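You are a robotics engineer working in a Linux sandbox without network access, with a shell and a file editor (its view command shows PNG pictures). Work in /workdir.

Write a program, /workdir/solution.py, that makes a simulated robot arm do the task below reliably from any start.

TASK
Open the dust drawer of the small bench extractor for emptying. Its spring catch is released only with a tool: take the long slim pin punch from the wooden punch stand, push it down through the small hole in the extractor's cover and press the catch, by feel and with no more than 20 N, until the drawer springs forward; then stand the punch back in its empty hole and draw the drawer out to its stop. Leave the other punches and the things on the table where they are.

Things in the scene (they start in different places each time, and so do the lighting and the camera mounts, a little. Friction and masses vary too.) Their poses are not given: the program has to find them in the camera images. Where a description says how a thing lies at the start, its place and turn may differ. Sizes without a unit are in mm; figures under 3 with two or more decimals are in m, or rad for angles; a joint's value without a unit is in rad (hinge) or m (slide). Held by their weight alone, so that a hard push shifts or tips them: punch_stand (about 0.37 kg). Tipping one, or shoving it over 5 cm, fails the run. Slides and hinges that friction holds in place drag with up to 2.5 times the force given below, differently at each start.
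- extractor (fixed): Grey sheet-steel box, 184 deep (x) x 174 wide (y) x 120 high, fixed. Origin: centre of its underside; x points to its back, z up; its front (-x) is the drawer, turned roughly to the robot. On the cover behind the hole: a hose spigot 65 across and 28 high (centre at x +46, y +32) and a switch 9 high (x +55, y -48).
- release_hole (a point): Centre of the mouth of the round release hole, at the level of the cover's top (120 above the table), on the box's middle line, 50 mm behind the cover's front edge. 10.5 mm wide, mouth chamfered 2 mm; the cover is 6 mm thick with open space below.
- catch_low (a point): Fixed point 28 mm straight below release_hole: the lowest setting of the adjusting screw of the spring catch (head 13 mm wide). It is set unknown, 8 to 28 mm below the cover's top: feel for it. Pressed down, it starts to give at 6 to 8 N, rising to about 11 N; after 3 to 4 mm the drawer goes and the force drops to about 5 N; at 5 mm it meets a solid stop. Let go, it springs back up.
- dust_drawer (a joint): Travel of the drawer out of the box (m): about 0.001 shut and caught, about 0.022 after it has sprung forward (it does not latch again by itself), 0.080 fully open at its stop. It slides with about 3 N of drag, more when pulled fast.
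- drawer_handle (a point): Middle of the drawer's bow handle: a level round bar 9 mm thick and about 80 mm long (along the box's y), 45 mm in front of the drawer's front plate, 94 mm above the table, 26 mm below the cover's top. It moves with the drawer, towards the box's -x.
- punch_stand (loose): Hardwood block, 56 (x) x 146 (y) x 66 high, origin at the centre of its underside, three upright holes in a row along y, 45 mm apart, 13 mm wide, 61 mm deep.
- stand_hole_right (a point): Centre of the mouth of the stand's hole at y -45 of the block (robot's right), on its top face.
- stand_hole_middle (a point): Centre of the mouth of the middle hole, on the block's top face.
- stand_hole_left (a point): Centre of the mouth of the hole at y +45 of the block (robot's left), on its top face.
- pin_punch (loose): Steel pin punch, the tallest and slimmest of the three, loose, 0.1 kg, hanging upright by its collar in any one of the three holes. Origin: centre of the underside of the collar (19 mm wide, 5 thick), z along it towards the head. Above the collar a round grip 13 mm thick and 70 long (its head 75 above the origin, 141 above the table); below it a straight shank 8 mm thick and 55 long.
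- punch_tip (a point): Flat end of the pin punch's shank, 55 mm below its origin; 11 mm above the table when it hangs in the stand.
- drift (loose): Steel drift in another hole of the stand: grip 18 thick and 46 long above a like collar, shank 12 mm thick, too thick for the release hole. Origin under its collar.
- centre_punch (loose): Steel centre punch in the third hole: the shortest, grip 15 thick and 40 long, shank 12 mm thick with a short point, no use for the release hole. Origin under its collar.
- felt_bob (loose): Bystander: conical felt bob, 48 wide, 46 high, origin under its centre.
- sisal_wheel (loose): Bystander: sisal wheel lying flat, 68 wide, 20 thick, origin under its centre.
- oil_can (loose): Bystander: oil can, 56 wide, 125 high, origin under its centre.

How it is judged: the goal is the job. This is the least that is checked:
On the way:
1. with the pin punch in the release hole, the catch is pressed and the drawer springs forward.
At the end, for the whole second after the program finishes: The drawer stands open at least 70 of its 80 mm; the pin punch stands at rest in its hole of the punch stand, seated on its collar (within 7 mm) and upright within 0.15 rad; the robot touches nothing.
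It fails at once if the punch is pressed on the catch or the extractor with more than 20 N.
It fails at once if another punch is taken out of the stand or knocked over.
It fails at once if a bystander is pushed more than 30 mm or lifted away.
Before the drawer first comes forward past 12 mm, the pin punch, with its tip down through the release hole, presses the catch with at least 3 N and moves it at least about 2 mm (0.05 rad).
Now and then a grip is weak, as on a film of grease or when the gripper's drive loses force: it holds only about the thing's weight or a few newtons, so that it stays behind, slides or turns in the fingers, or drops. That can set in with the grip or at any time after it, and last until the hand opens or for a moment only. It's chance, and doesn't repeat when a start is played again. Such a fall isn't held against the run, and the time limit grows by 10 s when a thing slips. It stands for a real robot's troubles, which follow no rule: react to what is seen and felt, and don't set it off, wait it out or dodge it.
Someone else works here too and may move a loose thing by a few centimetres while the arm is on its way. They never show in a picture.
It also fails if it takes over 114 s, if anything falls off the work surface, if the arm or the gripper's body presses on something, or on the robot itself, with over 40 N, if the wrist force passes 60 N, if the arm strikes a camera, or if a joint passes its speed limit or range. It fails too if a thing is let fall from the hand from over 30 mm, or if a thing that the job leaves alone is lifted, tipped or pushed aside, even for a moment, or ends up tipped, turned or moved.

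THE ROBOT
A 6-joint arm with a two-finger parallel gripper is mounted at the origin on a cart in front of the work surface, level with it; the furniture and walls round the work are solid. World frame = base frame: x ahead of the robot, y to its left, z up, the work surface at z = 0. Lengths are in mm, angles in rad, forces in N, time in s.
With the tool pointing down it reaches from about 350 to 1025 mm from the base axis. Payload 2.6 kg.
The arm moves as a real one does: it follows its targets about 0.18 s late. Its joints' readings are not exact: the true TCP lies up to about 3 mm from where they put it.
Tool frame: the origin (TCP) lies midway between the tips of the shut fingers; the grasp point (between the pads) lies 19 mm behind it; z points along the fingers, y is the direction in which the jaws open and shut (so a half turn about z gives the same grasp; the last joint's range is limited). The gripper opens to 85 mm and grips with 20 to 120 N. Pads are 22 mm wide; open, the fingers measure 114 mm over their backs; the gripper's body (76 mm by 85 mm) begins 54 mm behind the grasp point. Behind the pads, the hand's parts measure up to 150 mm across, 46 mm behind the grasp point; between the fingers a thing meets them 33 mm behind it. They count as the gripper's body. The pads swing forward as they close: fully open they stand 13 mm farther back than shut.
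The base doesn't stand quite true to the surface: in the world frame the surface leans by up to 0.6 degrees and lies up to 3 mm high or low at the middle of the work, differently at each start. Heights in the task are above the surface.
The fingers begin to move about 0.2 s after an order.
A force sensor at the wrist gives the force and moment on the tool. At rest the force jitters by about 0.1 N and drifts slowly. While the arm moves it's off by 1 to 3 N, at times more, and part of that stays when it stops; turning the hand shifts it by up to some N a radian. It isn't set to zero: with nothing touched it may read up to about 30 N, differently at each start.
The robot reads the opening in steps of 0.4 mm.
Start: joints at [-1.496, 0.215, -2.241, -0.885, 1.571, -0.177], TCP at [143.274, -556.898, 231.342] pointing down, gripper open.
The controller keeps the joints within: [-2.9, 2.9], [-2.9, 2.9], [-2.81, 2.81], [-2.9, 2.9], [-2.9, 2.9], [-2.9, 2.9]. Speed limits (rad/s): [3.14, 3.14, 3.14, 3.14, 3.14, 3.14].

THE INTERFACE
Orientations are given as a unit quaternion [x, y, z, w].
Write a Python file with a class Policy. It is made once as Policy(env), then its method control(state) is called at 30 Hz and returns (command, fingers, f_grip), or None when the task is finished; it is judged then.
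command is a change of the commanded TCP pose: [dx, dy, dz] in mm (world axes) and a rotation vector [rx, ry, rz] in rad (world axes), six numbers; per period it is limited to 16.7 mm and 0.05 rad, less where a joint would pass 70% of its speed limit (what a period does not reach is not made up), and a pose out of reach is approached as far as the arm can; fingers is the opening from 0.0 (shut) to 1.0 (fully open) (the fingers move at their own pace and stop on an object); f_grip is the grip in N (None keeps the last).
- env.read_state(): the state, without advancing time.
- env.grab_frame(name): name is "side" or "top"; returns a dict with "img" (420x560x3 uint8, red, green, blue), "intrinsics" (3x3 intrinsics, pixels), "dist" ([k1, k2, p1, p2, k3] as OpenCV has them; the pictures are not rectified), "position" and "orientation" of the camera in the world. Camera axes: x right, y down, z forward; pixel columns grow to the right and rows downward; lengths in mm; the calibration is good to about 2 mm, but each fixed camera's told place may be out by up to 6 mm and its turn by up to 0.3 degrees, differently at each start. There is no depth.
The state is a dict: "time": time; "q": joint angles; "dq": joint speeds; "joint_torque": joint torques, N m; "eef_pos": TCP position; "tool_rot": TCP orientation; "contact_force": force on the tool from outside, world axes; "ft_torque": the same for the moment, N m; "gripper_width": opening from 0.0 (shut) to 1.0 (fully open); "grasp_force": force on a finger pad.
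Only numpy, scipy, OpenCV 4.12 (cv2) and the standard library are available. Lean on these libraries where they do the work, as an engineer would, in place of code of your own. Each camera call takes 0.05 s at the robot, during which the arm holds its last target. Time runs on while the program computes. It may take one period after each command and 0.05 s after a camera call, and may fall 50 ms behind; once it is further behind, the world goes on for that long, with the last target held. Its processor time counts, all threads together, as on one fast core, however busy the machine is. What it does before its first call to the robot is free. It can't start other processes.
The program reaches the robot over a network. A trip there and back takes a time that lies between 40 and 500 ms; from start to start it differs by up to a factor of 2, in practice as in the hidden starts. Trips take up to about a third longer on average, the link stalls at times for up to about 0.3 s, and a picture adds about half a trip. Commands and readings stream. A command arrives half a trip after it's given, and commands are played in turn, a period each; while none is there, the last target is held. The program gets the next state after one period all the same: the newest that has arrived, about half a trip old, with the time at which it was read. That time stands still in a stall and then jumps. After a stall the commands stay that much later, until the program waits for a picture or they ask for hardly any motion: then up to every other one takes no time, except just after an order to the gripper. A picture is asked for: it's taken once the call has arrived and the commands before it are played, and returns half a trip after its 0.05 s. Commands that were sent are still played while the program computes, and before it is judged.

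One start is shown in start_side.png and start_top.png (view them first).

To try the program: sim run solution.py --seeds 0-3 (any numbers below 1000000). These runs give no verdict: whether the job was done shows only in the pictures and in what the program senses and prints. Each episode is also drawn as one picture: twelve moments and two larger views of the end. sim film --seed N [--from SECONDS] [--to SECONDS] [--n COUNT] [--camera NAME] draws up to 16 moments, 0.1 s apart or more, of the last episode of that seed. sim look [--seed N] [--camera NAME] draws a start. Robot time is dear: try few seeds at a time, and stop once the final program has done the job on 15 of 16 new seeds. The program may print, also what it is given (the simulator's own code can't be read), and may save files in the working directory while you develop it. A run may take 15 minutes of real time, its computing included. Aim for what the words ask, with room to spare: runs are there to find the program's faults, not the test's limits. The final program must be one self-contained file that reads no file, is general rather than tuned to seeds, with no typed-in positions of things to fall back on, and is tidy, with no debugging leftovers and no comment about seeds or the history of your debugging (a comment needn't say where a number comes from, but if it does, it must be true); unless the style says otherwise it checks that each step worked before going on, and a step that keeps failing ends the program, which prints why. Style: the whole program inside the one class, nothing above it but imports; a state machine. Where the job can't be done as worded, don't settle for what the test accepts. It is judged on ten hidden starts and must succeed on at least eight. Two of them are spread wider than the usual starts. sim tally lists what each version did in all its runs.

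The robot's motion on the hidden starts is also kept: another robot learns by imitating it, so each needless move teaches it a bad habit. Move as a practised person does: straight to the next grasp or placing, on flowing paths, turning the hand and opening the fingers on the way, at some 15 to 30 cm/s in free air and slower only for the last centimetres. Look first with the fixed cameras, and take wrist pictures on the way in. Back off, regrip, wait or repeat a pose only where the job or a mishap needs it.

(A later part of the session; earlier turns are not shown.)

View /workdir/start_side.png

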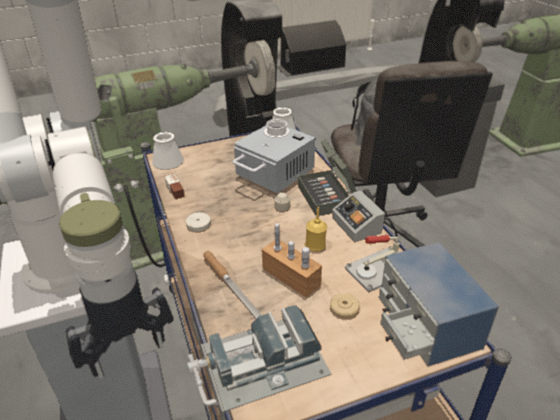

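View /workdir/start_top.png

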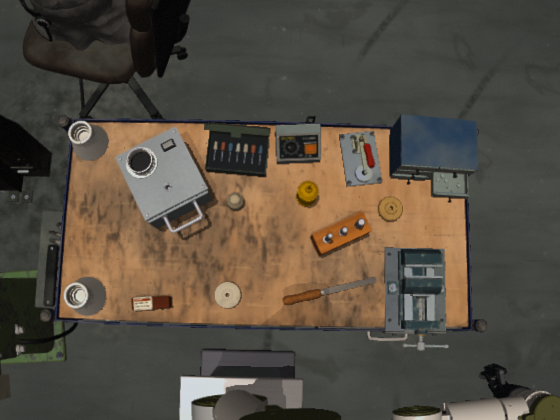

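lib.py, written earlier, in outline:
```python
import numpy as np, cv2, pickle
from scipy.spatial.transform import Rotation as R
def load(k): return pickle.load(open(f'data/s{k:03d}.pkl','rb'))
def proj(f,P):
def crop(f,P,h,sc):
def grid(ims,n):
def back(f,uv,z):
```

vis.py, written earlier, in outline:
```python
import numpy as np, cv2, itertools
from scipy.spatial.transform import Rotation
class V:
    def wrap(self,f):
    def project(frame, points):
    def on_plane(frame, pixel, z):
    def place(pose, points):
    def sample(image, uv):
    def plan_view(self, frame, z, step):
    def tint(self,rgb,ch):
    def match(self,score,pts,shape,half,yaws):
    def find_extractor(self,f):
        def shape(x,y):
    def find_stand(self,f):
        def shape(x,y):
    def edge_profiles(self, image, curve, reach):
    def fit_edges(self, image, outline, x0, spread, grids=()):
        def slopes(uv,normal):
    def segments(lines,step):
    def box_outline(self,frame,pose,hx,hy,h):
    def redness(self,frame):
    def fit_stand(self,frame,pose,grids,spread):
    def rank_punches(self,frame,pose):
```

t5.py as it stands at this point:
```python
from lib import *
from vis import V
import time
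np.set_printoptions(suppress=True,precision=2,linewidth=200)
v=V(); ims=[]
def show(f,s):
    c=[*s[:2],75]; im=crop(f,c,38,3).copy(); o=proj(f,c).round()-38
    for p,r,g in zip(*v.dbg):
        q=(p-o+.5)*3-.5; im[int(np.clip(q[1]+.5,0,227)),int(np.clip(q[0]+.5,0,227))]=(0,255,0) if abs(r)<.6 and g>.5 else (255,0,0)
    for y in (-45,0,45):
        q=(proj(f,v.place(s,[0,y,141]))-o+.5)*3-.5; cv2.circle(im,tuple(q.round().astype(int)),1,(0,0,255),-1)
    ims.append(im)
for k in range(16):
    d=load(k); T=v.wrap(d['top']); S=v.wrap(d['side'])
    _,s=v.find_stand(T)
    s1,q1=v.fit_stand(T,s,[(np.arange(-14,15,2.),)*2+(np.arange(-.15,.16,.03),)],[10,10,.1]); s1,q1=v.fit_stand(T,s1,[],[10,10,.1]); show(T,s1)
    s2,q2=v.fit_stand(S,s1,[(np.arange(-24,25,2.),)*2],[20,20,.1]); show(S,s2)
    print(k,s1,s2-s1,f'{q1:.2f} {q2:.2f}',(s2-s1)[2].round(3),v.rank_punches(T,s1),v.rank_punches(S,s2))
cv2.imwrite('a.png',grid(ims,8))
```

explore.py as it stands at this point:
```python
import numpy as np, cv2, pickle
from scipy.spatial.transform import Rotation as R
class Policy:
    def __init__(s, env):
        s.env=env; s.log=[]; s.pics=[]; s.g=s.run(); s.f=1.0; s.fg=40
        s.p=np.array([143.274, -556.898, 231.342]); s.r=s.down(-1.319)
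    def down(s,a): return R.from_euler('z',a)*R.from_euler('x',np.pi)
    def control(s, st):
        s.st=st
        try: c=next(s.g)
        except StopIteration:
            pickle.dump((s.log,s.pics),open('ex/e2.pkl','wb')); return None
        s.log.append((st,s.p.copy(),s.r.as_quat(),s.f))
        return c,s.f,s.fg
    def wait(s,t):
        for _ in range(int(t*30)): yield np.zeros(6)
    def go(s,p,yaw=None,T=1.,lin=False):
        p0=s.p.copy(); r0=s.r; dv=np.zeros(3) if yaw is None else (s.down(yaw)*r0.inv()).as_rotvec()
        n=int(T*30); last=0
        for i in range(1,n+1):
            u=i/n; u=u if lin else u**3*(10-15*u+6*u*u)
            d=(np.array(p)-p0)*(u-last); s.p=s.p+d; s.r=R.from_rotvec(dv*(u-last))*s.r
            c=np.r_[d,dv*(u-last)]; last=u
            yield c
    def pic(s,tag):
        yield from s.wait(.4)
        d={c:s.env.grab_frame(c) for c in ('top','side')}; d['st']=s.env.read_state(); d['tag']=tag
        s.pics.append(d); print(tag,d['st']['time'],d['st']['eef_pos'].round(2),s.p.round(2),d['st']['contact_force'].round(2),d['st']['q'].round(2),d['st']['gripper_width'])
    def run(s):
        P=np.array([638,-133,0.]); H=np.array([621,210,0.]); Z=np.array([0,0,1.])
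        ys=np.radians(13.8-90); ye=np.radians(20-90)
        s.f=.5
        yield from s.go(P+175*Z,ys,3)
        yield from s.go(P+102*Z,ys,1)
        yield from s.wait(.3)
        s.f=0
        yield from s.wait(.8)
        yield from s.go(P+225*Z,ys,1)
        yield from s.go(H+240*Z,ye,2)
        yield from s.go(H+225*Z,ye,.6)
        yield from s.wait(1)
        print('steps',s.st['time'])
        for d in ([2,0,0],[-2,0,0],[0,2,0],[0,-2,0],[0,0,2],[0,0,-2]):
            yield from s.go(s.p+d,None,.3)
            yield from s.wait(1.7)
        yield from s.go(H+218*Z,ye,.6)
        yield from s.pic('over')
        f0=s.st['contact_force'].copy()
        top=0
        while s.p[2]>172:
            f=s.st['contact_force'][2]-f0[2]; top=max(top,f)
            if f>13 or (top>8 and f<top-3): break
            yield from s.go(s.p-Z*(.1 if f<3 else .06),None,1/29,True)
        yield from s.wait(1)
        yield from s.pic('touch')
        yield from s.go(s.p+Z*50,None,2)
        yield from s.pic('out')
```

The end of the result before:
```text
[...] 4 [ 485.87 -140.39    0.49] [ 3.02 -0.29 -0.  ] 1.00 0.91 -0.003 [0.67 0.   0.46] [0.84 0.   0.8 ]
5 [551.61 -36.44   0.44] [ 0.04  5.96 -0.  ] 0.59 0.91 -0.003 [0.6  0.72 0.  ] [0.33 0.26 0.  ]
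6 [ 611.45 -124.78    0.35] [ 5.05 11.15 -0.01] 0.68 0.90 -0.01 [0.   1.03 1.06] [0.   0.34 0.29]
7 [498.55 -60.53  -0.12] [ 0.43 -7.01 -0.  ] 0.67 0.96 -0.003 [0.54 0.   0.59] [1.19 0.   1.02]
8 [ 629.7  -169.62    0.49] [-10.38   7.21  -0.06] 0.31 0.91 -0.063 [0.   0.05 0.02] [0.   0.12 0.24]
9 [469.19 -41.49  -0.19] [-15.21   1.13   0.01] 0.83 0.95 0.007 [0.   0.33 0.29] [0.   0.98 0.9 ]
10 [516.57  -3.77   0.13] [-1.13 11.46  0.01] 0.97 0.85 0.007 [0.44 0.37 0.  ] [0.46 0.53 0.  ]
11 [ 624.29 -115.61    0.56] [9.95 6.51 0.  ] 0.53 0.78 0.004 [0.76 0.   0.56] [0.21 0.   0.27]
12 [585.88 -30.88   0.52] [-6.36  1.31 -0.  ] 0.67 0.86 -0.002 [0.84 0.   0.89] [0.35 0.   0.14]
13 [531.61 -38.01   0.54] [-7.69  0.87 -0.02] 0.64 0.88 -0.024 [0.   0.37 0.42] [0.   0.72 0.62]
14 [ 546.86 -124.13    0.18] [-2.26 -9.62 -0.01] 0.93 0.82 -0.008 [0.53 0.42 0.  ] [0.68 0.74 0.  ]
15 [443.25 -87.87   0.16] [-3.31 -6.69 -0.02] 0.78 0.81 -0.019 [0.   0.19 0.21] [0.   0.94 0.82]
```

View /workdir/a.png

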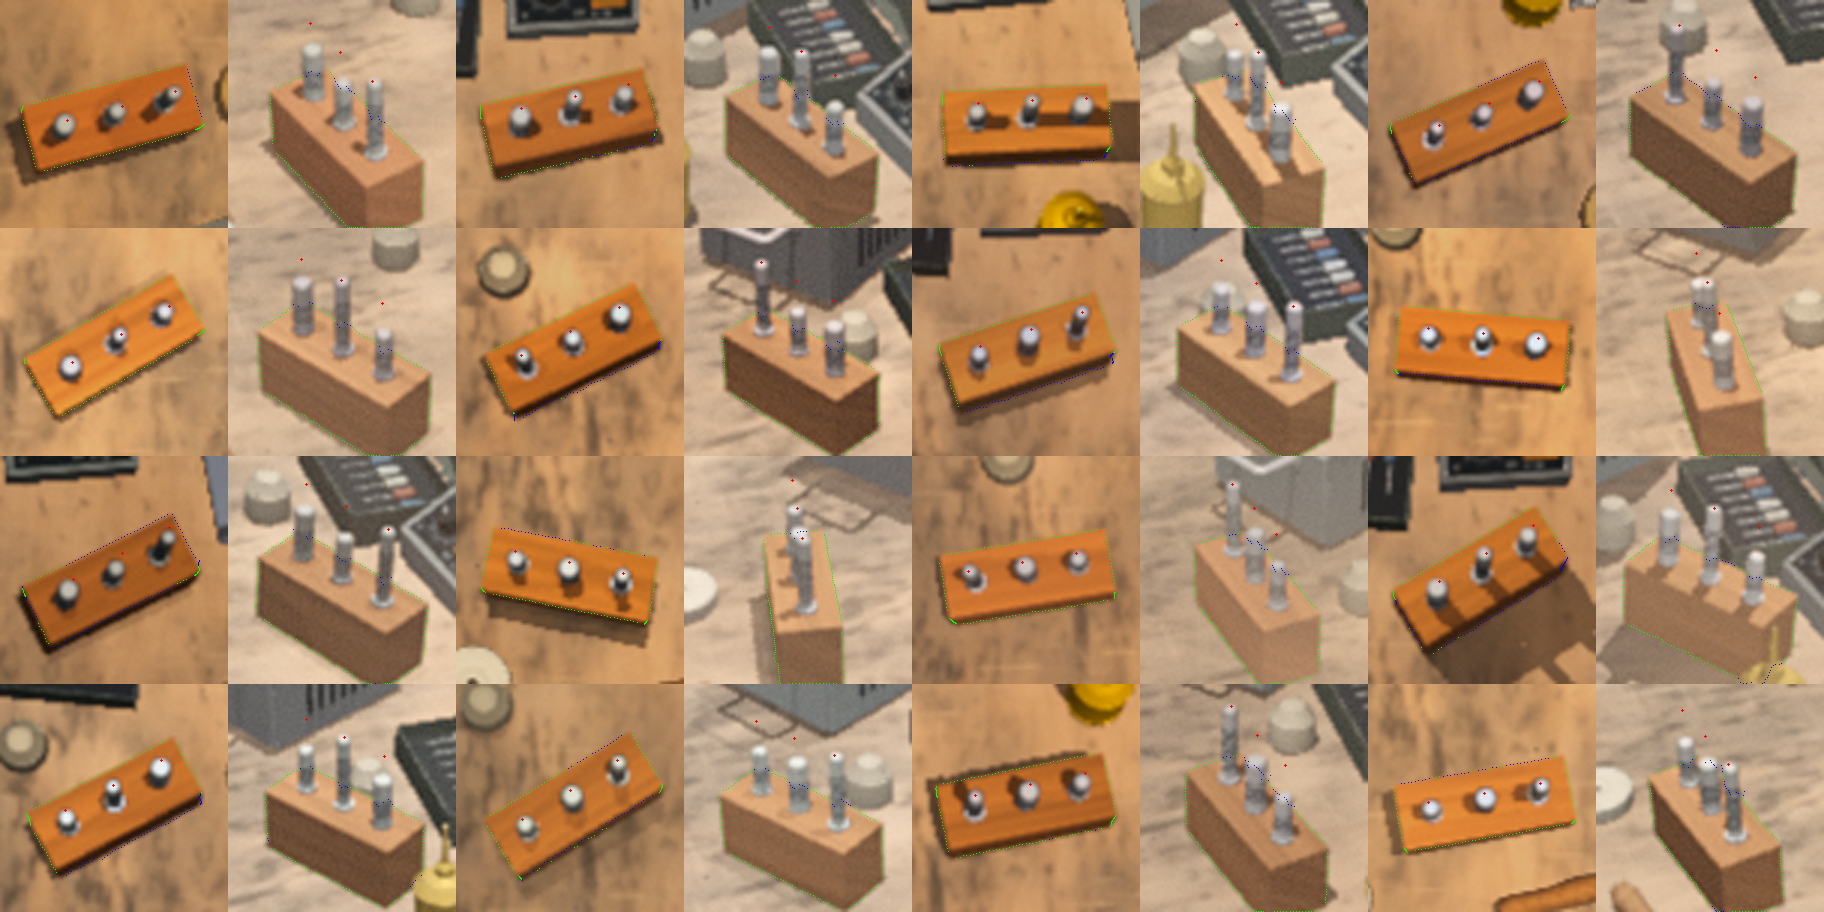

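```bash
cd /workdir; cat >> vis.py <<'EOF'
    def likeness(self,frame,points):
        colour=np.median(self.sample(frame['rgb'],self.project(frame,points)[None])[0],0)
        d=frame['rgb']-colour.astype(np.float32)
        return -np.sqrt(np.einsum('ijk,ijk->ij',d,d))
    def lid(self,hx,hy,z):
        c=[[hx,hy,z],[hx,-hy,z],[-hx,-hy,z],[-hx,hy,z]]
        return [(c[i],c[(i+1)%4]) for i in range(4)]
    def fit_stand_top(self,frame,pose,grids,spread):
        E=self.segments(self.lid(28,73,66),3)
        img=self.likeness(frame,self.place(pose,[[x,y,66] for x in (-17,17) for y in range(-60,61,10)]))
        return self.fit_edges(img,lambda x:self.project(frame,self.place(x,E)),pose,spread,grids)
    def cap_outline(self,frame,tcp,axis,forearm,L=280,H=19,r=34):
        ang=np.linspace(0,2*np.pi,90,endpoint=False)
        e1=np.cross(axis,[0,1,0]); e1/=np.linalg.norm(e1); e2=np.cross(axis,e1)
        view=frame['position']-(tcp-axis*280)
        radial=np.cos(ang)[:,None]*e1+np.sin(ang)[:,None]*e2
        radial=radial[radial@forearm<.85]
        tangent=np.cross(axis,radial)
        p=tcp-axis*(L-H*(radial@view>0))[:,None]+r*radial
        return self.project(frame,np.array([p,p+tangent]))
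    def olive(self,frame):
        return frame['rgb']@np.float32([-.6,1,-.4])
EOF
sed -i 's/v.fit_stand(T/v.fit_stand_top(T/g' t5.py; python3 t5.py
cat > t6.py <<'EOF'
from lib import *
from vis import V
np.set_printoptions(suppress=True,precision=2,linewidth=200)
v=V(); ims=[]
log,pics=pickle.load(open('ex/e1.pkl','rb'))
for d in pics[1:9]:
  for c in ('top','side'):
    f=v.wrap(d[c]); st=d['st']; p=st['eef_pos']; z=R.from_quat(st['tool_rot']).apply([0,0,1]); fa=-np.array([np.cos(st['q'][0]),np.sin(st['q'][0]),0])
    x,q=v.fit_edges(v.olive(f),lambda x:v.cap_outline(f,p,z,fa,280,19+x[3],34+x[2])+x[:2],[0,0,0,0],[5,5,2,3],[(np.arange(-8,8.1,.5),)*2])
    print(d['tag'],c,x,round(q,2))
    im=crop(f,p-z*275,30,7).copy(); o=proj(f,p-z*275).round()-30
    for pp,r,g in zip(*v.dbg):
        cv2.circle(im,tuple(((pp-o+.5)*7-.5).round().astype(int)),1,(0,255,0) if abs(r)<.6 and g>.5 else (0,0,255),-1)
    ims.append(im)
cv2.imwrite('b.png',grid(ims,4))
EOF
python3 t6.py
```

View /workdir/b.png

```text
0 [ 486.48 -168.11    0.24] [  5.81 -11.8   -0.01] 0.84 0.86 -0.014 [0.   0.68 0.68] [0.   0.68 0.78]
1 [ 642.29 -132.37    0.23] [-7.17  2.69 -0.01] 0.96 0.88 -0.015 [1.05 0.   0.87] [0.3  0.   0.44]
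2 [ 598.87 -158.92    0.01] [12.72  4.01 -0.  ] 0.43 0.84 -0.003 [0.   0.08 0.04] [0.39 0.   0.28]
3 [ 553.27 -184.88    0.39] [ 0.67 -2.79 -0.02] 0.94 0.72 -0.021 [0.72 0.79 0.  ] [0.74 0.77 0.  ]
4 [ 485.46 -140.08    0.49] [ 3.43 -0.59 -0.  ] 0.85 0.91 -0.003 [0.68 0.   0.51] [0.84 0.   0.8 ]
5 [551.57 -36.77   0.43] [ 0.07  6.29 -0.  ] 0.82 0.91 -0.001 [0.65 0.76 0.  ] [0.33 0.26 0.  ]
6 [ 610.93 -124.58    0.35] [ 5.57 10.95 -0.01] 0.69 0.90 -0.01 [0.   1.01 1.04] [0.   0.34 0.29]
7 [497.4  -60.06  -0.12] [ 1.57 -7.5  -0.  ] 0.69 0.96 -0.005 [0.59 0.   0.7 ] [1.19 0.   1.02]
8 [ 624.34 -166.83    0.44] [-5.03  4.43 -0.01] 0.98 0.91 -0.015 [0.   1.2  1.03] [0.   0.12 0.24]
9 [467.1  -41.04  -0.18] [-13.12   0.69   0.  ] 0.72 0.95 0.002 [0.   0.47 0.47] [0.   0.98 0.9 ]
10 [516.23  -4.08   0.14] [-0.79 11.77  0.  ] 0.92 0.85 0.004 [0.49 0.42 0.  ] [0.46 0.53 0.  ]
11 [ 623.54 -114.68    0.56] [10.69  5.59  0.01] 0.90 0.78 0.008 [1.06 0.   0.89] [0.21 0.   0.27]
12 [585.38 -30.69   0.52] [-5.86  1.12 -0.  ] 0.89 0.86 -0.003 [0.95 0.   0.98] [0.35 0.   0.14]
13 [530.26 -39.08   0.53] [-6.34  1.93 -0.01] 0.78 0.88 -0.007 [0.   0.56 0.66] [0.   0.72 0.62]
14 [ 546.   -124.05    0.18] [-1.4  -9.69 -0.01] 0.98 0.82 -0.011 [0.66 0.54 0.  ] [0.68 0.74 0.  ]
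15 [441.92 -88.06   0.17] [-1.99 -6.51 -0.02] 0.80 0.81 -0.024 [0.   0.37 0.35] [0.   0.94 0.82]
way top [ 2.29 -3.23 -0.04 -2.2 ] 0.84
way side [ 0.93 -1.96 -0.83  0.68] 0.93
hover top [ 1.6  -3.75 -0.19 -4.96] 0.91
hover side [ 0.37 -1.02 -0.28 -0.76] 0.84
around top [ 1.18 -3.68 -0.29 -4.34] 0.95
around side [ 0.44 -0.63 -0.97 -1.43] 0.83
closed top [ 1.16 -3.64 -0.35 -4.6 ] 0.94
closed side [ 0.25 -0.5  -0.27 -1.62] 0.93
lifted top [ 1.46 -4.33 -0.19 -3.96] 0.9
lifted side [ 0.78 -1.42  0.35 -0.56] 0.9
over34 top [-0.14 -5.5   0.13 -0.83] 0.87
over34 side [ 0.35 -1.46 -2.11 -0.95] 0.96
over10 top [-0.43 -5.26  0.04 -0.15] 0.82
over10 side [ 0.29 -1.39 -1.92 -1.01] 0.92
beside top [-0.4  -5.    0.13 -0.54] 0.74
beside side [ 0.54 -1.48 -1.1  -1.16] 0.89
```

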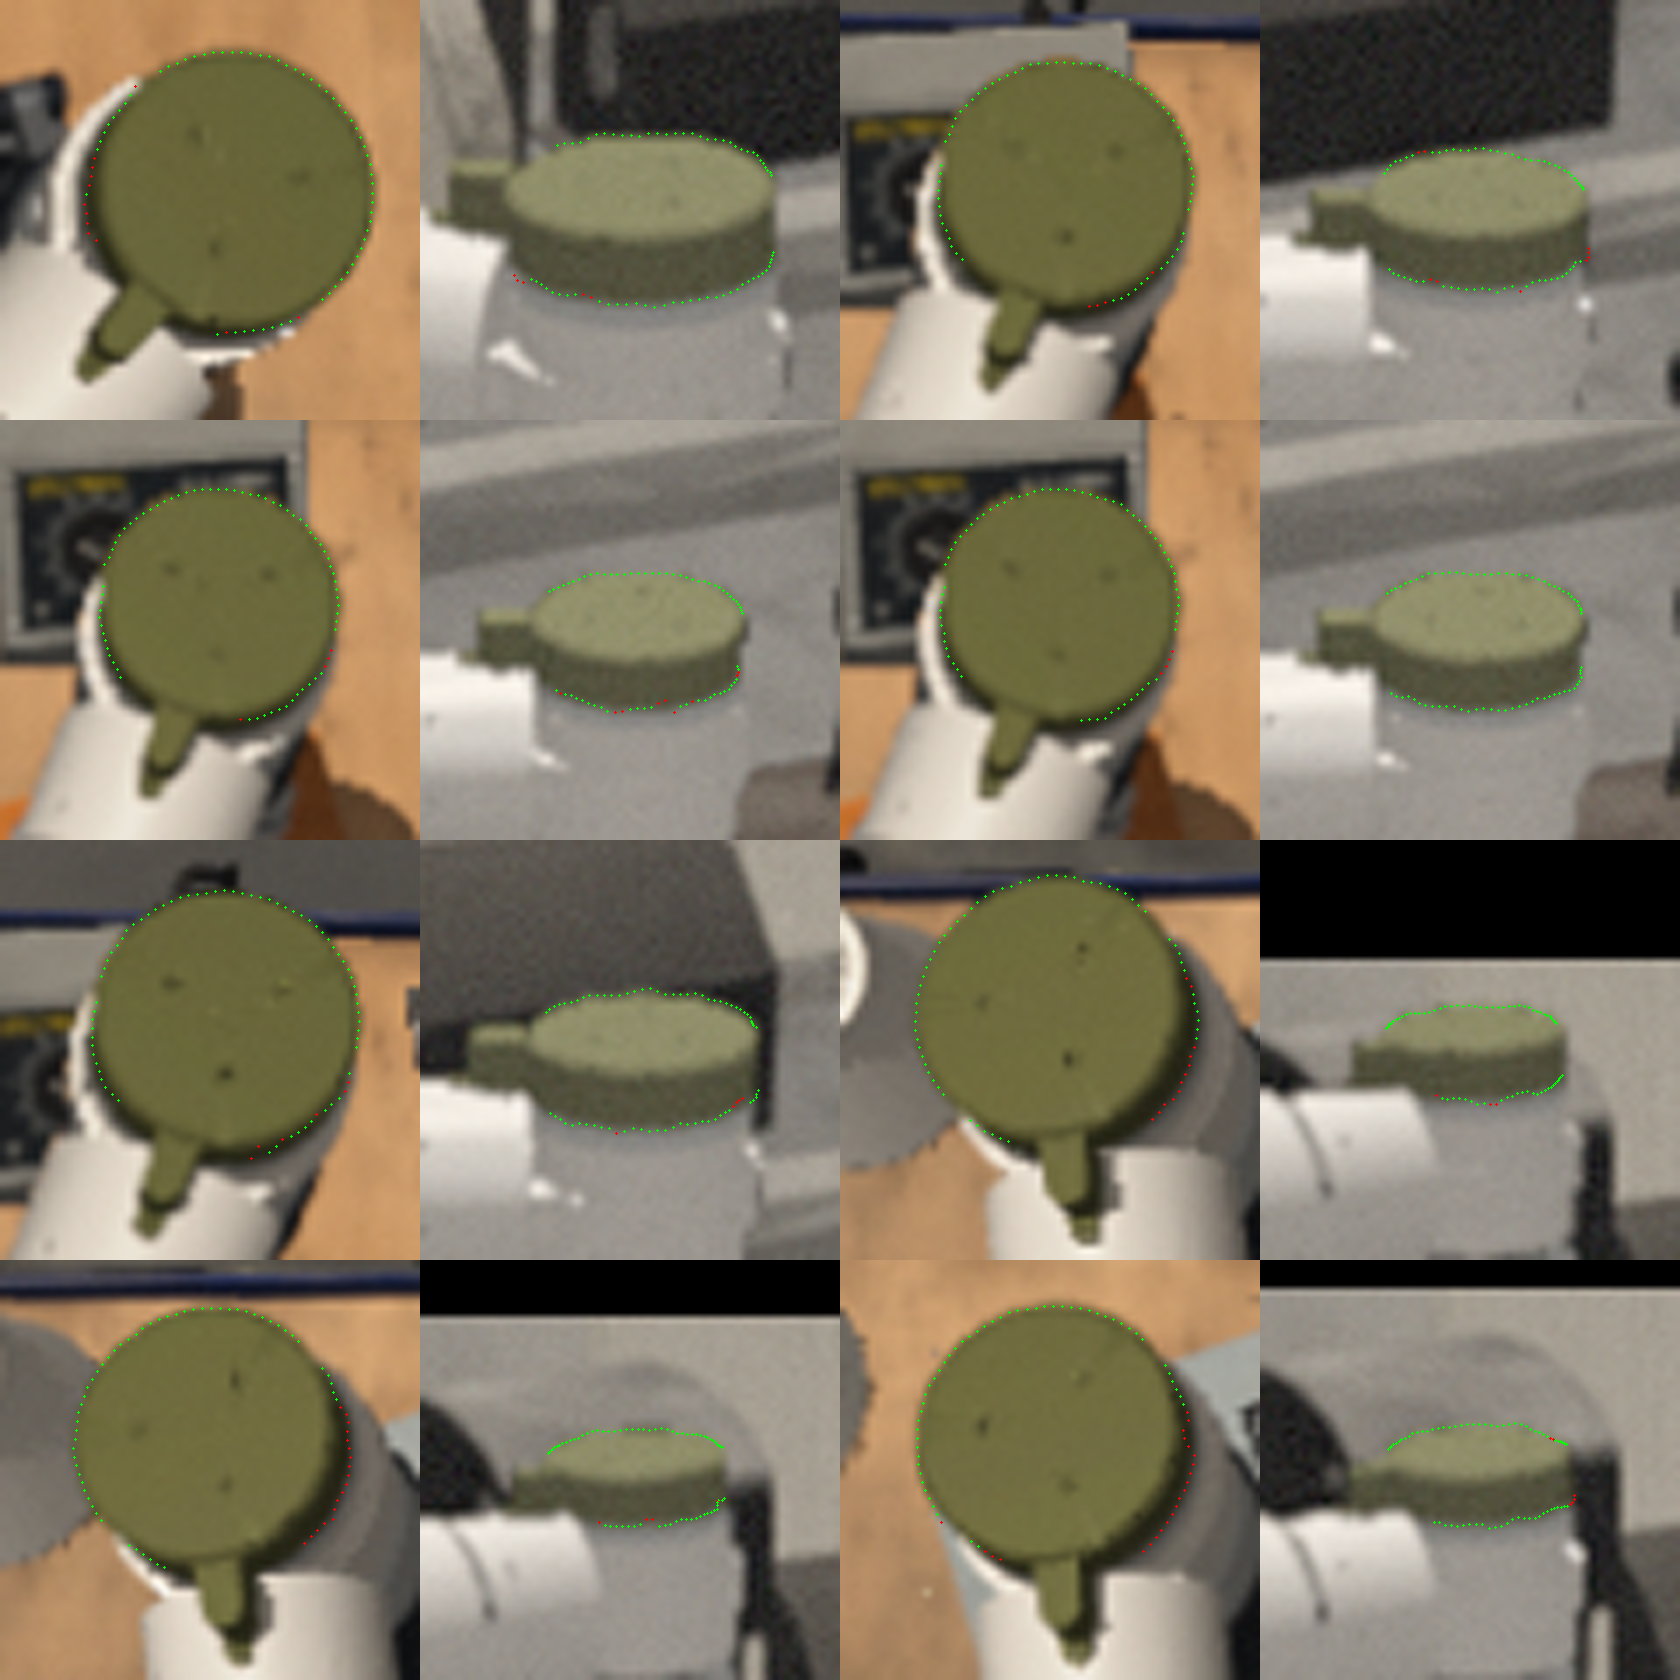

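```bash
cd /workdir; python3 - <<'EOF'
s=open('explore.py').read()
s=s[:s.index('    def run(s):')].replace("'ex/e2.pkl'","'ex/cal%d.pkl'%int(s.pics[0]['top']['position'][0])")
s=s.replace("def down(s,a): return R.from_euler('z',a)*R.from_euler('x',np.pi)","def down(s,a): return R.from_rotvec([*s.tilt,0])*R.from_euler('z',a)*R.from_euler('x',np.pi)\n    tilt=(0,0)")
s=s.replace("yield from s.wait(.4)","yield from s.wait(.5)")
s+='''    def run(s):
        yield from s.pic('start')
        for p,t,T in (([430,-330,230],(0,0),1.8),([620,-200,180],(0,0),1.2),([600,-170,200],(.4,0),1),([600,-120,200],(-.4,0),1.2),([560,-60,200],(0,.4),1),([560,-20,200],(0,-.4),1.2),([450,20,170],(0,0),1),([450,230,120],(0,0),1.2),([520,220,260],(0,0),1),([650,250,220],(0,0),1),([600,50,300],(0,0),1.2)):
            s.tilt=t
            yield from s.go(p,-1.3,T)
            yield from s.pic('c')
'''
open('explore.py','w').write(s)
EOF
sim run explore.py --seeds 3-4 | cut -c1-150; ls ex
```

```text
seed 3: ran (28.82 s)
  peaks (forces smoothed over 0.04 s; joint_speed as a share of its limit): {'wrist_N': 2.2, 'joint_speed': 0.69}
  printed:
    start 1.1583 [ 143.   -552.14  224.13] [ 143.27 -556.9   231.34] [ 6.74 -0.12 -0.65] [-1.5   0.22 -2.25 -0.88  1.57 -0.18] 1.002096018735363
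    c 4.2083 [ 430.01 -330.    230.  ] [ 430. -330.  230.] [ 6.4  -0.07 -0.53] [-0.84  0.16 -2.33 -0.91  1.57  0.46] 1.002096018735363
    c 6.6417 [ 620.15 -200.06  180.17] [ 620. -200.  180.] [ 6.55  0.04 -0.5 ] [-0.47  0.45 -2.08 -0.96  1.57  0.83] 1.002096018735363
    c 8.85 [ 599.97 -170.    199.97] [ 600. -170.  200.] [ 6.68 -0.16 -0.57] [-0.57  0.36 -2.01 -0.58  1.91  0.69] 1.002096018735363
    c 11.2833 [ 600.03 -119.96  200.02] [ 600. -120.  200.] [ 6.71 -0.08 -0.74] [-0.22  0.43 -2.23 -1.18  1.18  1.07] 1.002096018735363
    c 13.4833 [559.89 -60.07 199.7 ] [560. -60. 200.] [ 6.66  0.01 -0.73] [-0.25  0.33 -1.93 -0.3   1.48  1.07] 1.002096018735363
    c 15.8917 [560.34 -21.9  199.67] [560. -20. 200.] [ 6.96 -0.15 -0.29] [-0.26  0.5  -2.56 -1.84  1.66  1.06] 1.002096018735363
    c 18.125 [450.24  18.24 169.6 ] [450.  20. 170.] [ 6.66  0.07 -0.62] [-0.18  0.17 -2.59 -1.15  1.56  1.12] 1.002096018735363
    c 20.5333 [450.28 228.12 119.64] [450. 230. 120.] [ 6.61  0.07 -0.48] [ 0.26  0.42 -2.49 -1.31  1.58  1.56] 1.002096018735363
    c 22.7583 [520.24 218.2  259.58] [520. 220. 260.] [ 6.79  0.23 -0.59] [ 0.21  0.13 -2.2  -0.73  1.58  1.51] 1.002096018735363
    c 24.9583 [650.27 248.21 219.67] [650. 250. 220.] [ 6.63 -0.05 -0.49] [ 0.22  0.45 -1.89 -0.73  1.58  1.52] 1.002096018735363
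    c 27.425 [600.27  48.15 299.62] [600.  50. 300.] [ 6.89  0.09 -0.56] [-0.09  0.15 -2.05 -0.59  1.57  1.21] 1.002096018735363
seed 4: ran (32.25 s)
  peaks (forces smoothed over 0.04 s; joint_speed as a share of its limit): {'wrist_N': 2.43, 'joint_speed': 0.66}
  printed:
    start 1.35 [ 142.89 -552.16  224.1 ] [ 143.27 -556.9   231.34] [-16.99  -1.05  -6.04] [-1.5   0.22 -2.25 -0.88  1.57 -0.18] 1.002096018735363
    c 4.8167 [ 430.01 -329.98  230.01] [ 430. -330.  230.] [-17.07  -1.07  -5.97] [-0.84  0.16 -2.33 -0.91  1.57  0.46] 1.002096018735363
    c 7.5083 [ 620.16 -200.06  180.16] [ 620. -200.  180.] [-16.97  -1.09  -6.09] [-0.47  0.45 -2.08 -0.96  1.57  0.83] 1.002096018735363
    c 10.0 [ 599.98 -170.02  200.  ] [ 600. -170.  200.] [-17.17  -1.49  -6.4 ] [-0.57  0.36 -2.01 -0.58  1.91  0.69] 1.002096018735363
    c 12.7667 [ 600.02 -119.98  200.02] [ 600. -120.  200.] [-16.94  -0.68  -5.59] [-0.22  0.43 -2.23 -1.18  1.18  1.07] 1.002096018735363
    c 15.25 [560.02 -60.1  200.19] [560. -60. 200.] [-16.62  -1.04  -5.66] [-0.25  0.32 -1.93 -0.3   1.48  1.07] 1.002096018735363
    c 17.8917 [560.31 -21.89 199.64] [560. -20. 200.] [-17.15  -0.99  -6.46] [-0.26  0.5  -2.56 -1.84  1.66  1.06] 1.002096018735363
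    c 20.4167 [450.26  18.21 169.62] [450.  20. 170.] [-17.2   -0.96  -6.  ] [-0.18  0.17 -2.59 -1.15  1.56  1.12] 1.002096018735363
    c 23.0917 [450.28 228.16 119.64] [450. 230. 120.] [-17.13  -1.18  -5.83] [ 0.26  0.42 -2.49 -1.31  1.58  1.56] 1.002096018735363
    c 25.5917 [520.29 218.12 259.62] [520. 220. 260.] [-17.12  -0.91  -6.09] [ 0.21  0.13 -2.2  -0.73  1.58  1.51] 1.002096018735363
    c 28.0333 [650.26 248.18 219.64] [650. 250. 220.] [-17.16  -1.17  -5.78] [ 0.22  0.45 -1.89 -0.73  1.58  1.52] 1.002096018735363
    c 30.8083 [600.26  48.16 299.61] [600.  50. 300.] [-17.13  -1.03  -6.11] [-0.09  0.15 -2.05 -0.59  1.57  1.21] 1.002096018735363
seed 3 drawn, picture: /workdir/pics/film_20_3.png
seed 4 drawn, picture: /workdir/pics/film_20_4.png
2 run
cal340.pkl
cal363.pkl
e1.pkl
e2.pkl
poses.pkl
```

```bash
cd /workdir; cat > t7.py <<'EOF'
from lib import *
from vis import V
from scipy.optimize import least_squares
np.set_printoptions(suppress=True,precision=2,linewidth=200)
v=V()
runs=[pickle.load(open(f'ex/{n}.pkl','rb')) for n in ('cal340','cal363','e1')]
sts=[l[0] for l in runs[0][0][::10]]
def fk(q,g):
    a=R.from_euler('z',q[0]).as_matrix(); ry=lambda t:R.from_euler('y',t).as_matrix()
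    R2=a@ry(q[1]); R3=R2@ry(-q[2]); R4=R3@ry(q[3]); 
    R5=R4@R.from_euler('z',g[9]*q[4]).as_matrix()
    z=R5@[0,g[8],0]
    return [0,0,g[0]]+a@[g[7],g[1],0]+R2@[0,0,g[2]]+R3@[0,0,g[3]]+R4@[0,0,g[4]]+z*g[5], z,R4[:,2]
for sg in ((1,1),(1,-1),(-1,1),(-1,-1)):
    r=least_squares(lambda g:np.concatenate([np.r_[fk(s['q'],[*g,0,0,*sg])[0]-s['eef_pos'],300*(fk(s['q'],[*g,0,0,*sg])[1]-R.from_quat(s['tool_rot']).apply([0,0,1]))] for s in sts]),[200,100,400,400,100,250])
    print(sg,r.x,r.fun.std())
    if r.fun.std()<1: G=[*r.x,0,0,*sg]
pickle.dump(G,open('ex/G.pkl','wb'))
EOF
python3 t7.py
```

```text
(1, 1) [ 325.24  101.54  443.85  374.03  234.44 -238.06] 223.82306674307455
(1, -1) [-27.52 100.98 485.99 301.47 254.44 -21.79] 36.58208284327354
(-1, 1) [325.24 101.54 443.85 374.03 234.44 238.06] 7.322753775004254e-14
(-1, -1) [-27.52 100.98 485.99 301.47 254.44  21.79] 222.01458555124327
```

```bash
cd /workdir; cat > t8.py <<'EOF'
from lib import *
from vis import V
from scipy.optimize import least_squares
np.set_printoptions(suppress=True,precision=2,linewidth=200)
v=V(); G=pickle.load(open('ex/G.pkl','rb'))
exec(open('t7.py').read().split("def fk")[1].split("for sg")[0].join(["def fk",""]))
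runs=[pickle.load(open(f'ex/{n}.pkl','rb'))[1] for n in ('cal340','cal363','e1')]
L=280
def outline(f,p,z,fa,mode,r,rn):
    ang=np.linspace(0,2*np.pi,72,endpoint=False)
    e2=np.cross(z,fa); radial=np.cos(ang)[:,None]*fa+np.sin(ang)[:,None]*e2
    radial=radial[radial@fa>-.88]
    view=f['position']-(p-z*L); view/=np.linalg.norm(view); fc=radial@view
    if mode=='face': P=p-z*L+radial*(r+rn*np.clip(fc/.3,0,1))[:,None]
    else: P=p-z*(L-(18+rn)*(fc>0))[:,None]+r*radial
    return v.project(f,np.array([P,P+np.cross(z,radial)]))
obs=[]; rr={'top':[],'side':[]}
for i,pics in enumerate(runs):
  for d in pics[:9] if i==2 else pics:
    st=d['st']; p,z,fa=fk(st['q'],G)
    for c in ('top','side'):
        f=v.wrap(d[c]); u=v.project(f,p-z*L)
        if not(15<u[0]<545 and 8<u[1]<405): continue
        x,q=v.fit_edges(v.olive(f),lambda x:outline(f,p,z,fa,'sil',33.7,0)+x[:2],[0,0],[5,5],[(np.arange(-8,8.1,.5),)*2])
        col=np.median(v.sample(f['rgb'],(u+x+np.mgrid[-5:6,-1:2].T)).reshape(-1,3),0)
        img=-np.linalg.norm(f['rgb']-col,axis=2)
        y,q2=v.fit_edges(img,lambda x:outline(f,p,z,fa,'face',33.7+x[2],0)+x[:2],[*x,0],[5,5,2])
        rr[c].append([*(y[:2]-x),y[2],q,q2])
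        obs.append((i,c,f,st['q'],u+x,u+y[:2]))
for c in rr: print(c,np.mean(rr[c],0),np.std(rr[c],0))
def run(which,jo,intr=False):
  def res(x,raw=False):
    out=[]
    for i,c,f,q,*m in obs:
        b=x[7+18*i:25+18*i]; cam=b[:6] if c=='top' else b[6:12]
        p,z,fa=fk(q+b[12:]*jo*1e-3,G); P=p-z*(L+x[0])+fa*x[1]+np.cross(z,fa)*x[2]
        g=dict(f); g['position']=f['position']+cam[:3]*3; g['rot']=R.from_rotvec(cam[3:]*.0025).as_matrix()@f['rot']
        u=v.project(g,P); k=x[3:5] if c=='top' else x[5:7]
        if intr: e=(u-f['intrinsics'][:2,2]); u=u+e*(k[0]*.003+k[1]*.02*(e@e)/510**2)
        out.append(u-m[which[c]])
    if raw: return np.array(out)
    return np.r_[np.ravel(out)/.15,x[:3]/5,x[3:]]
  r=least_squares(res,np.zeros(7+54)); e=res(r.x,True); t=np.array([o[1]=='top' for o in obs])
  print(which,jo,'geom',r.x[:7],np.sqrt(np.diag(np.linalg.inv(r.jac.T@r.jac)))[:3],'rms top',e[t].std(0),'side',e[~t].std(0)); print(r.x[7:].reshape(3,18))
for w in (dict(top=0,side=0),dict(top=1,side=1)):
    run(w,0); run(w,1.5); run(w,1.5,True)
EOF
python3 t8.py
```

```text
top [-0.09  0.1   0.54  0.8   0.8 ] [0.2  0.42 0.49 0.11 0.09]
side [0.13 0.41 0.68 0.85 0.77] [0.88 0.23 1.   0.09 0.17]
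{'top': 0, 'side': 0} 0 geom [ 4.97  2.17  1.42  0.    0.    0.   -0.  ] [0.25 0.26 0.26] rms top [0.29 0.16] side [0.59 0.26]
[[-1.19 -0.69 -1.44  2.21 -1.08 -0.58 -0.95 -1.04 -0.55  2.34  0.84 -0.36  0.    0.    0.    0.    0.    0.  ]
 [ 0.17 -1.47  1.17  0.77 -1.5   1.94 -0.35  1.79  0.63 -0.89  0.06 -1.28 -0.   -0.    0.    0.   -0.   -0.  ]
 [-1.44  0.39 -1.16 -0.84 -0.06  1.19 -1.37  0.73  0.34 -0.56 -1.99 -1.44  0.    0.    0.    0.    0.    0.  ]]
{'top': 0, 'side': 0} 1.5 geom [4.82 1.61 1.52 0.   0.   0.   0.  ] [0.28 0.3  0.28] rms top [0.28 0.17] side [0.57 0.21]
[[-1.04 -0.57 -0.94  2.12 -1.1  -0.23 -0.69 -1.27 -0.18  2.11  0.56 -0.08  0.79  1.71  2.5  -1.28  0.14  0.  ]
 [ 0.47 -1.5   1.31  0.73 -1.28  1.88 -0.41  1.49  0.59 -0.94 -0.04 -1.41  0.06  1.85  2.01  0.29 -0.08  0.  ]
 [-1.19  0.33 -1.29 -0.71  0.26  1.4  -1.13  0.67  0.16 -0.52 -1.78 -1.22  0.42  1.3   0.88 -0.17 -0.05  0.  ]]
{'top': 0, 'side': 0} 1.5 geom [ 4.75  1.78  1.63 -0.06 -0.82 -1.12  0.33] [0.3  0.32 0.29] rms top [0.27 0.18] side [0.57 0.22]
[[-0.91 -0.32 -1.34  1.79 -1.09 -0.32 -0.64 -0.71 -0.42  1.9   0.53 -0.27  0.84  1.51  2.53 -1.47  0.14  0.  ]
 [ 0.61 -1.22  0.9   0.35 -1.27  1.78 -0.37  1.99  0.35 -1.14 -0.06 -1.61  0.12  1.68  2.04  0.14 -0.07 -0.  ]
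 [-1.22  0.34 -1.58 -0.8   0.05  1.38 -1.04  1.04  0.02 -0.68 -1.67 -1.36  0.43  1.19  1.18 -0.21 -0.06  0.  ]]
{'top': 1, 'side': 1} 0 geom [ 2.26  1.65  1.44 -0.    0.    0.    0.  ] [0.24 0.26 0.26] rms top [0.28 0.23] side [0.35 0.35]
[[-0.71 -1.08 -2.83  2.77 -0.6  -0.89 -0.23 -1.42 -0.42  1.78  1.33  0.92 -0.   -0.   -0.    0.   -0.   -0.  ]
 [ 0.14 -2.11 -0.08  1.59 -1.43  1.73 -0.7   2.15 -0.33 -0.53  0.14 -1.7   0.    0.    0.    0.    0.    0.  ]
 [-0.52  0.13 -2.15 -0.46  1.27  0.99 -0.79 -0.04  0.64 -1.17 -1.6  -0.36  0.    0.    0.    0.    0.    0.  ]]
{'top': 1, 'side': 1} 1.5 geom [ 2.34  1.3   1.47 -0.    0.    0.    0.  ] [0.28 0.3  0.28] rms top [0.28 0.22] side [0.35 0.34]
[[-0.69 -1.02 -2.8   2.74 -0.59 -0.77 -0.15 -1.38 -0.37  1.71  1.26  1.03  0.23  0.49  0.63  0.16  0.05  0.  ]
 [ 0.36 -2.06 -0.1   1.57 -1.25  1.87 -0.57  2.04 -0.46 -0.52  0.12 -1.59  0.31  1.04  0.91  0.91  0.02  0.  ]
 [-0.23 -0.01 -1.93 -0.33  1.56  1.   -0.71 -0.37  0.7  -1.13 -1.4  -0.36  0.03  1.41  1.36 -0.21 -0.06  0.  ]]
{'top': 1, 'side': 1} 1.5 geom [ 1.81  1.33  1.8   1.96 -1.64  0.93 -0.64] [0.3  0.31 0.29] rms top [0.24 0.24] side [0.35 0.32]
[[-0.8  -0.76 -2.    2.34 -0.58 -0.89 -0.35 -1.69 -0.26  1.71  1.05  0.98  0.43  0.48  0.9   0.06  0.06  0.  ]
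 [ 0.28 -1.72  0.72  1.07 -1.23  1.73 -0.79  1.76 -0.34 -0.56 -0.18 -1.65  0.52  1.08  1.39  0.93  0.02  0.  ]
 [-0.64  0.05 -1.3  -0.52  1.21  0.99 -0.94 -0.58  0.65 -1.25 -1.7  -0.42  0.22  1.66  1.22 -0.17 -0.07  0.  ]]
```

```bash
cd /workdir; cat > t8.py <<'EOF'
from lib import *
from vis import V
from scipy.optimize import least_squares
np.set_printoptions(suppress=True,precision=2,linewidth=200)
v=V(); G=pickle.load(open('ex/G.pkl','rb'))
exec(open('t7.py').read().split("def fk")[1].split("for sg")[0].join(["def fk",""]))
runs=[pickle.load(open(f'ex/{n}.pkl','rb'))[1] for n in ('cal340','cal363','e1')]
L=283
ang=np.linspace(0,2*np.pi,48,endpoint=False)
def outline(f,p,z,fa,r=34,H=19,b=2.5):
    radial=np.cos(ang)[:,None]*fa+np.sin(ang)[:,None]*np.cross(z,fa)
    P=np.vstack([p-z*(L-d)+radial*rr for d,rr in ((0,r-b),(b,r),(H,r))])
    uv=v.project(f,P); h=cv2.convexHull(uv.astype(np.float32),returnPoints=False)[:,0]; h=np.r_[h,h[0]]
    s=np.r_[0,np.cumsum(np.linalg.norm(np.diff(uv[h],axis=0),axis=1))]
    t=np.arange(0,s[-1],1.2); t=t[np.interp(t,s,np.cos(ang)[h%48])>-.9]
    at=lambda t:np.stack([np.interp(t,s,uv[h,k],period=s[-1]) for k in (0,1)],1)
    return np.array([at(t),at(t)+at(t+.5)-at(t-.5)])
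obs=[]; rr={'top':[],'side':[]}; ims=[]
for i,pics in enumerate(runs):
  for d in pics[:9] if i==2 else pics:
    st=d['st']; p,z,fa=fk(st['q'],G)
    for c in ('top','side'):
        f=v.wrap(d[c]); u=v.project(f,p-z*L)
        if not(15<u[0]<545 and 8<u[1]<405): continue
        O=outline(f,p,z,fa)
        x,q=v.fit_edges(v.olive(f),lambda x:O+x,[0,0],[5,5],[(np.arange(-8,8.1,.5),)*2])
        n=(O[1]-O[0])@[[0,-1],[1,0]]
        rr[c].append([np.average(v.dbg[1],weights=v.dbg[2]*(abs(v.dbg[1])<1)),q])
        obs.append((i,c,f,st['q'],u+x))
        if i<2 and len(ims)<48:
            im=crop(f,p-z*275,28,4).copy(); o=proj(f,p-z*275).round()-28
            for pp,r,g in zip(*v.dbg): im[tuple(np.clip(((pp-o+.5)*4-.5).round().astype(int),0,223)[::-1])]=(0,255,0) if abs(r)<.6 and g>.5 else (0,0,255)
            ims.append(im)
cv2.imwrite('a.png',grid(ims,8))
for c in rr: print(c,np.mean(rr[c],0),np.std(rr[c],0))
def run(jo,pp=0,show=False):
  def res(x,raw=False):
    out=[]
    for i,c,f,q,m in obs:
        b=x[7+18*i:25+18*i]; cam=b[:6] if c=='top' else b[6:12]
        p,z,fa=fk(q+b[12:]*jo*1e-3,G); P=p-z*(L+x[0])+fa*x[1]+np.cross(z,fa)*x[2]
        g=dict(f); g['position']=f['position']+cam[:3]*3.5; g['rot']=R.from_rotvec(cam[3:]*.003).as_matrix()@f['rot']
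        u=v.project(g,P); k=x[3:5] if c=='top' else x[5:7]
        e=(u-f['intrinsics'][:2,2]); u=u+pp*e*(k[0]*.003+k[1]*.02*(e@e)/510**2)
        out.append(u-m)
    if raw: return np.array(out)
    return np.r_[np.ravel(out)/.2,x[:3]/5,x[3:]]
  r=least_squares(res,np.zeros(7+54)); e=res(r.x,True); t=np.array([o[1]=='top' for o in obs])
  print(jo,'geom',r.x[:7],np.sqrt(np.diag(np.linalg.inv(r.jac.T@r.jac)))[:3],'rms top',e[t].std(0),'side',e[~t].std(0)); print(r.x[7:].reshape(3,18))
  if show:
    for c in (t,~t): print(e[c].T)
run(0); run(1.5,0,True); run(1.5,1)
EOF
python3 t8.py
```

View /workdir/a.png

```text
top [-0.04  0.81] [0.1  0.11]
side [-0.01  0.85] [0.16 0.07]
0 geom [ 2.8   1.95  0.74 -0.    0.    0.   -0.  ] [0.32 0.34 0.34] rms top [0.25 0.18] side [0.25 0.22]
[[-0.69 -0.4  -1.52  1.77 -0.5  -0.18 -0.25 -0.81 -0.73  2.1   0.73  0.55 -0.   -0.   -0.    0.    0.    0.  ]
 [ 0.47 -1.11  0.73  0.63 -0.83  1.93  0.11  1.61  0.18 -0.45  0.07 -0.57  0.    0.   -0.   -0.   -0.   -0.  ]
 [-1.16  0.41 -1.3  -0.67  0.02  1.39 -0.88  0.71  0.03 -0.33 -1.76 -0.86  0.    0.    0.    0.    0.    0.  ]]
1.5 geom [ 2.71  1.63  0.69  0.    0.   -0.    0.  ] [0.35 0.38 0.36] rms top [0.25 0.17] side [0.23 0.2 ]
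[[-0.71 -0.36 -1.14  1.71 -0.64 -0.14 -0.28 -0.93 -0.41  1.94  0.49  0.53  0.07  0.63  1.75 -0.6   0.09  0.  ]
 [ 0.56 -1.16  0.91  0.59 -0.82  1.74 -0.07  1.41  0.27 -0.5  -0.03 -0.79 -0.39  0.89  1.41  0.11 -0.08  0.  ]
 [-0.99  0.35 -1.41 -0.59  0.22  1.42 -0.81  0.64 -0.13 -0.31 -1.64 -0.82 -0.    1.01  0.45 -0.13 -0.01  0.  ]]
[[-0.26 -0.21  0.2  -0.24  0.42  0.04 -0.07 -0.02  0.16 -0.38  0.34  0.08 -0.6   0.12 -0.13  0.62  0.03  0.08 -0.    0.12 -0.46  0.13 -0.05 -0.21  0.07  0.06  0.07 -0.19  0.1   0.15]
 [ 0.14 -0.01 -0.1  -0.13 -0.1  -0.25  0.11  0.16 -0.12  0.11  0.18  0.08  0.01  0.13 -0.11 -0.08 -0.62  0.27  0.15 -0.14  0.17  0.13  0.04 -0.21  0.03 -0.05  0.07  0.13  0.02 -0.02]]
[[ 0.04 -0.09  0.2   0.07 -0.19 -0.23  0.22 -0.2  -0.08  0.25  0.07 -0.    0.21 -0.1  -0.4   0.19 -0.34 -0.31  0.04  0.38  0.27 -0.04  0.04  0.11  0.21  0.21 -0.56  0.22  0.18 -0.33]
 [ 0.03 -0.04 -0.39  0.12  0.35  0.31 -0.12  0.19 -0.17 -0.3  -0.02  0.07 -0.31 -0.15 -0.18  0.44 -0.    0.26  0.05  0.07 -0.21  0.01  0.06 -0.   -0.17 -0.18  0.21 -0.05 -0.03  0.12]]
1.5 geom [ 2.55  1.81  0.82  0.37 -1.01 -0.34  0.25] [0.38 0.39 0.37] rms top [0.23 0.18] side [0.22 0.2 ]
[[-0.61 -0.17 -1.29  1.45 -0.6  -0.22 -0.32 -0.89 -0.49  1.94  0.5   0.43  0.14  0.57  1.8  -0.7   0.09 -0.  ]
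 [ 0.67 -0.93  0.74  0.28 -0.77  1.66 -0.1   1.41  0.19 -0.49 -0.   -0.89 -0.31  0.88  1.46  0.04 -0.07  0.  ]
 [-1.05  0.35 -1.54 -0.67  0.07  1.42 -0.82  0.59 -0.21 -0.27 -1.55 -0.9   0.04  1.06  0.5  -0.14 -0.02  0.  ]]
```

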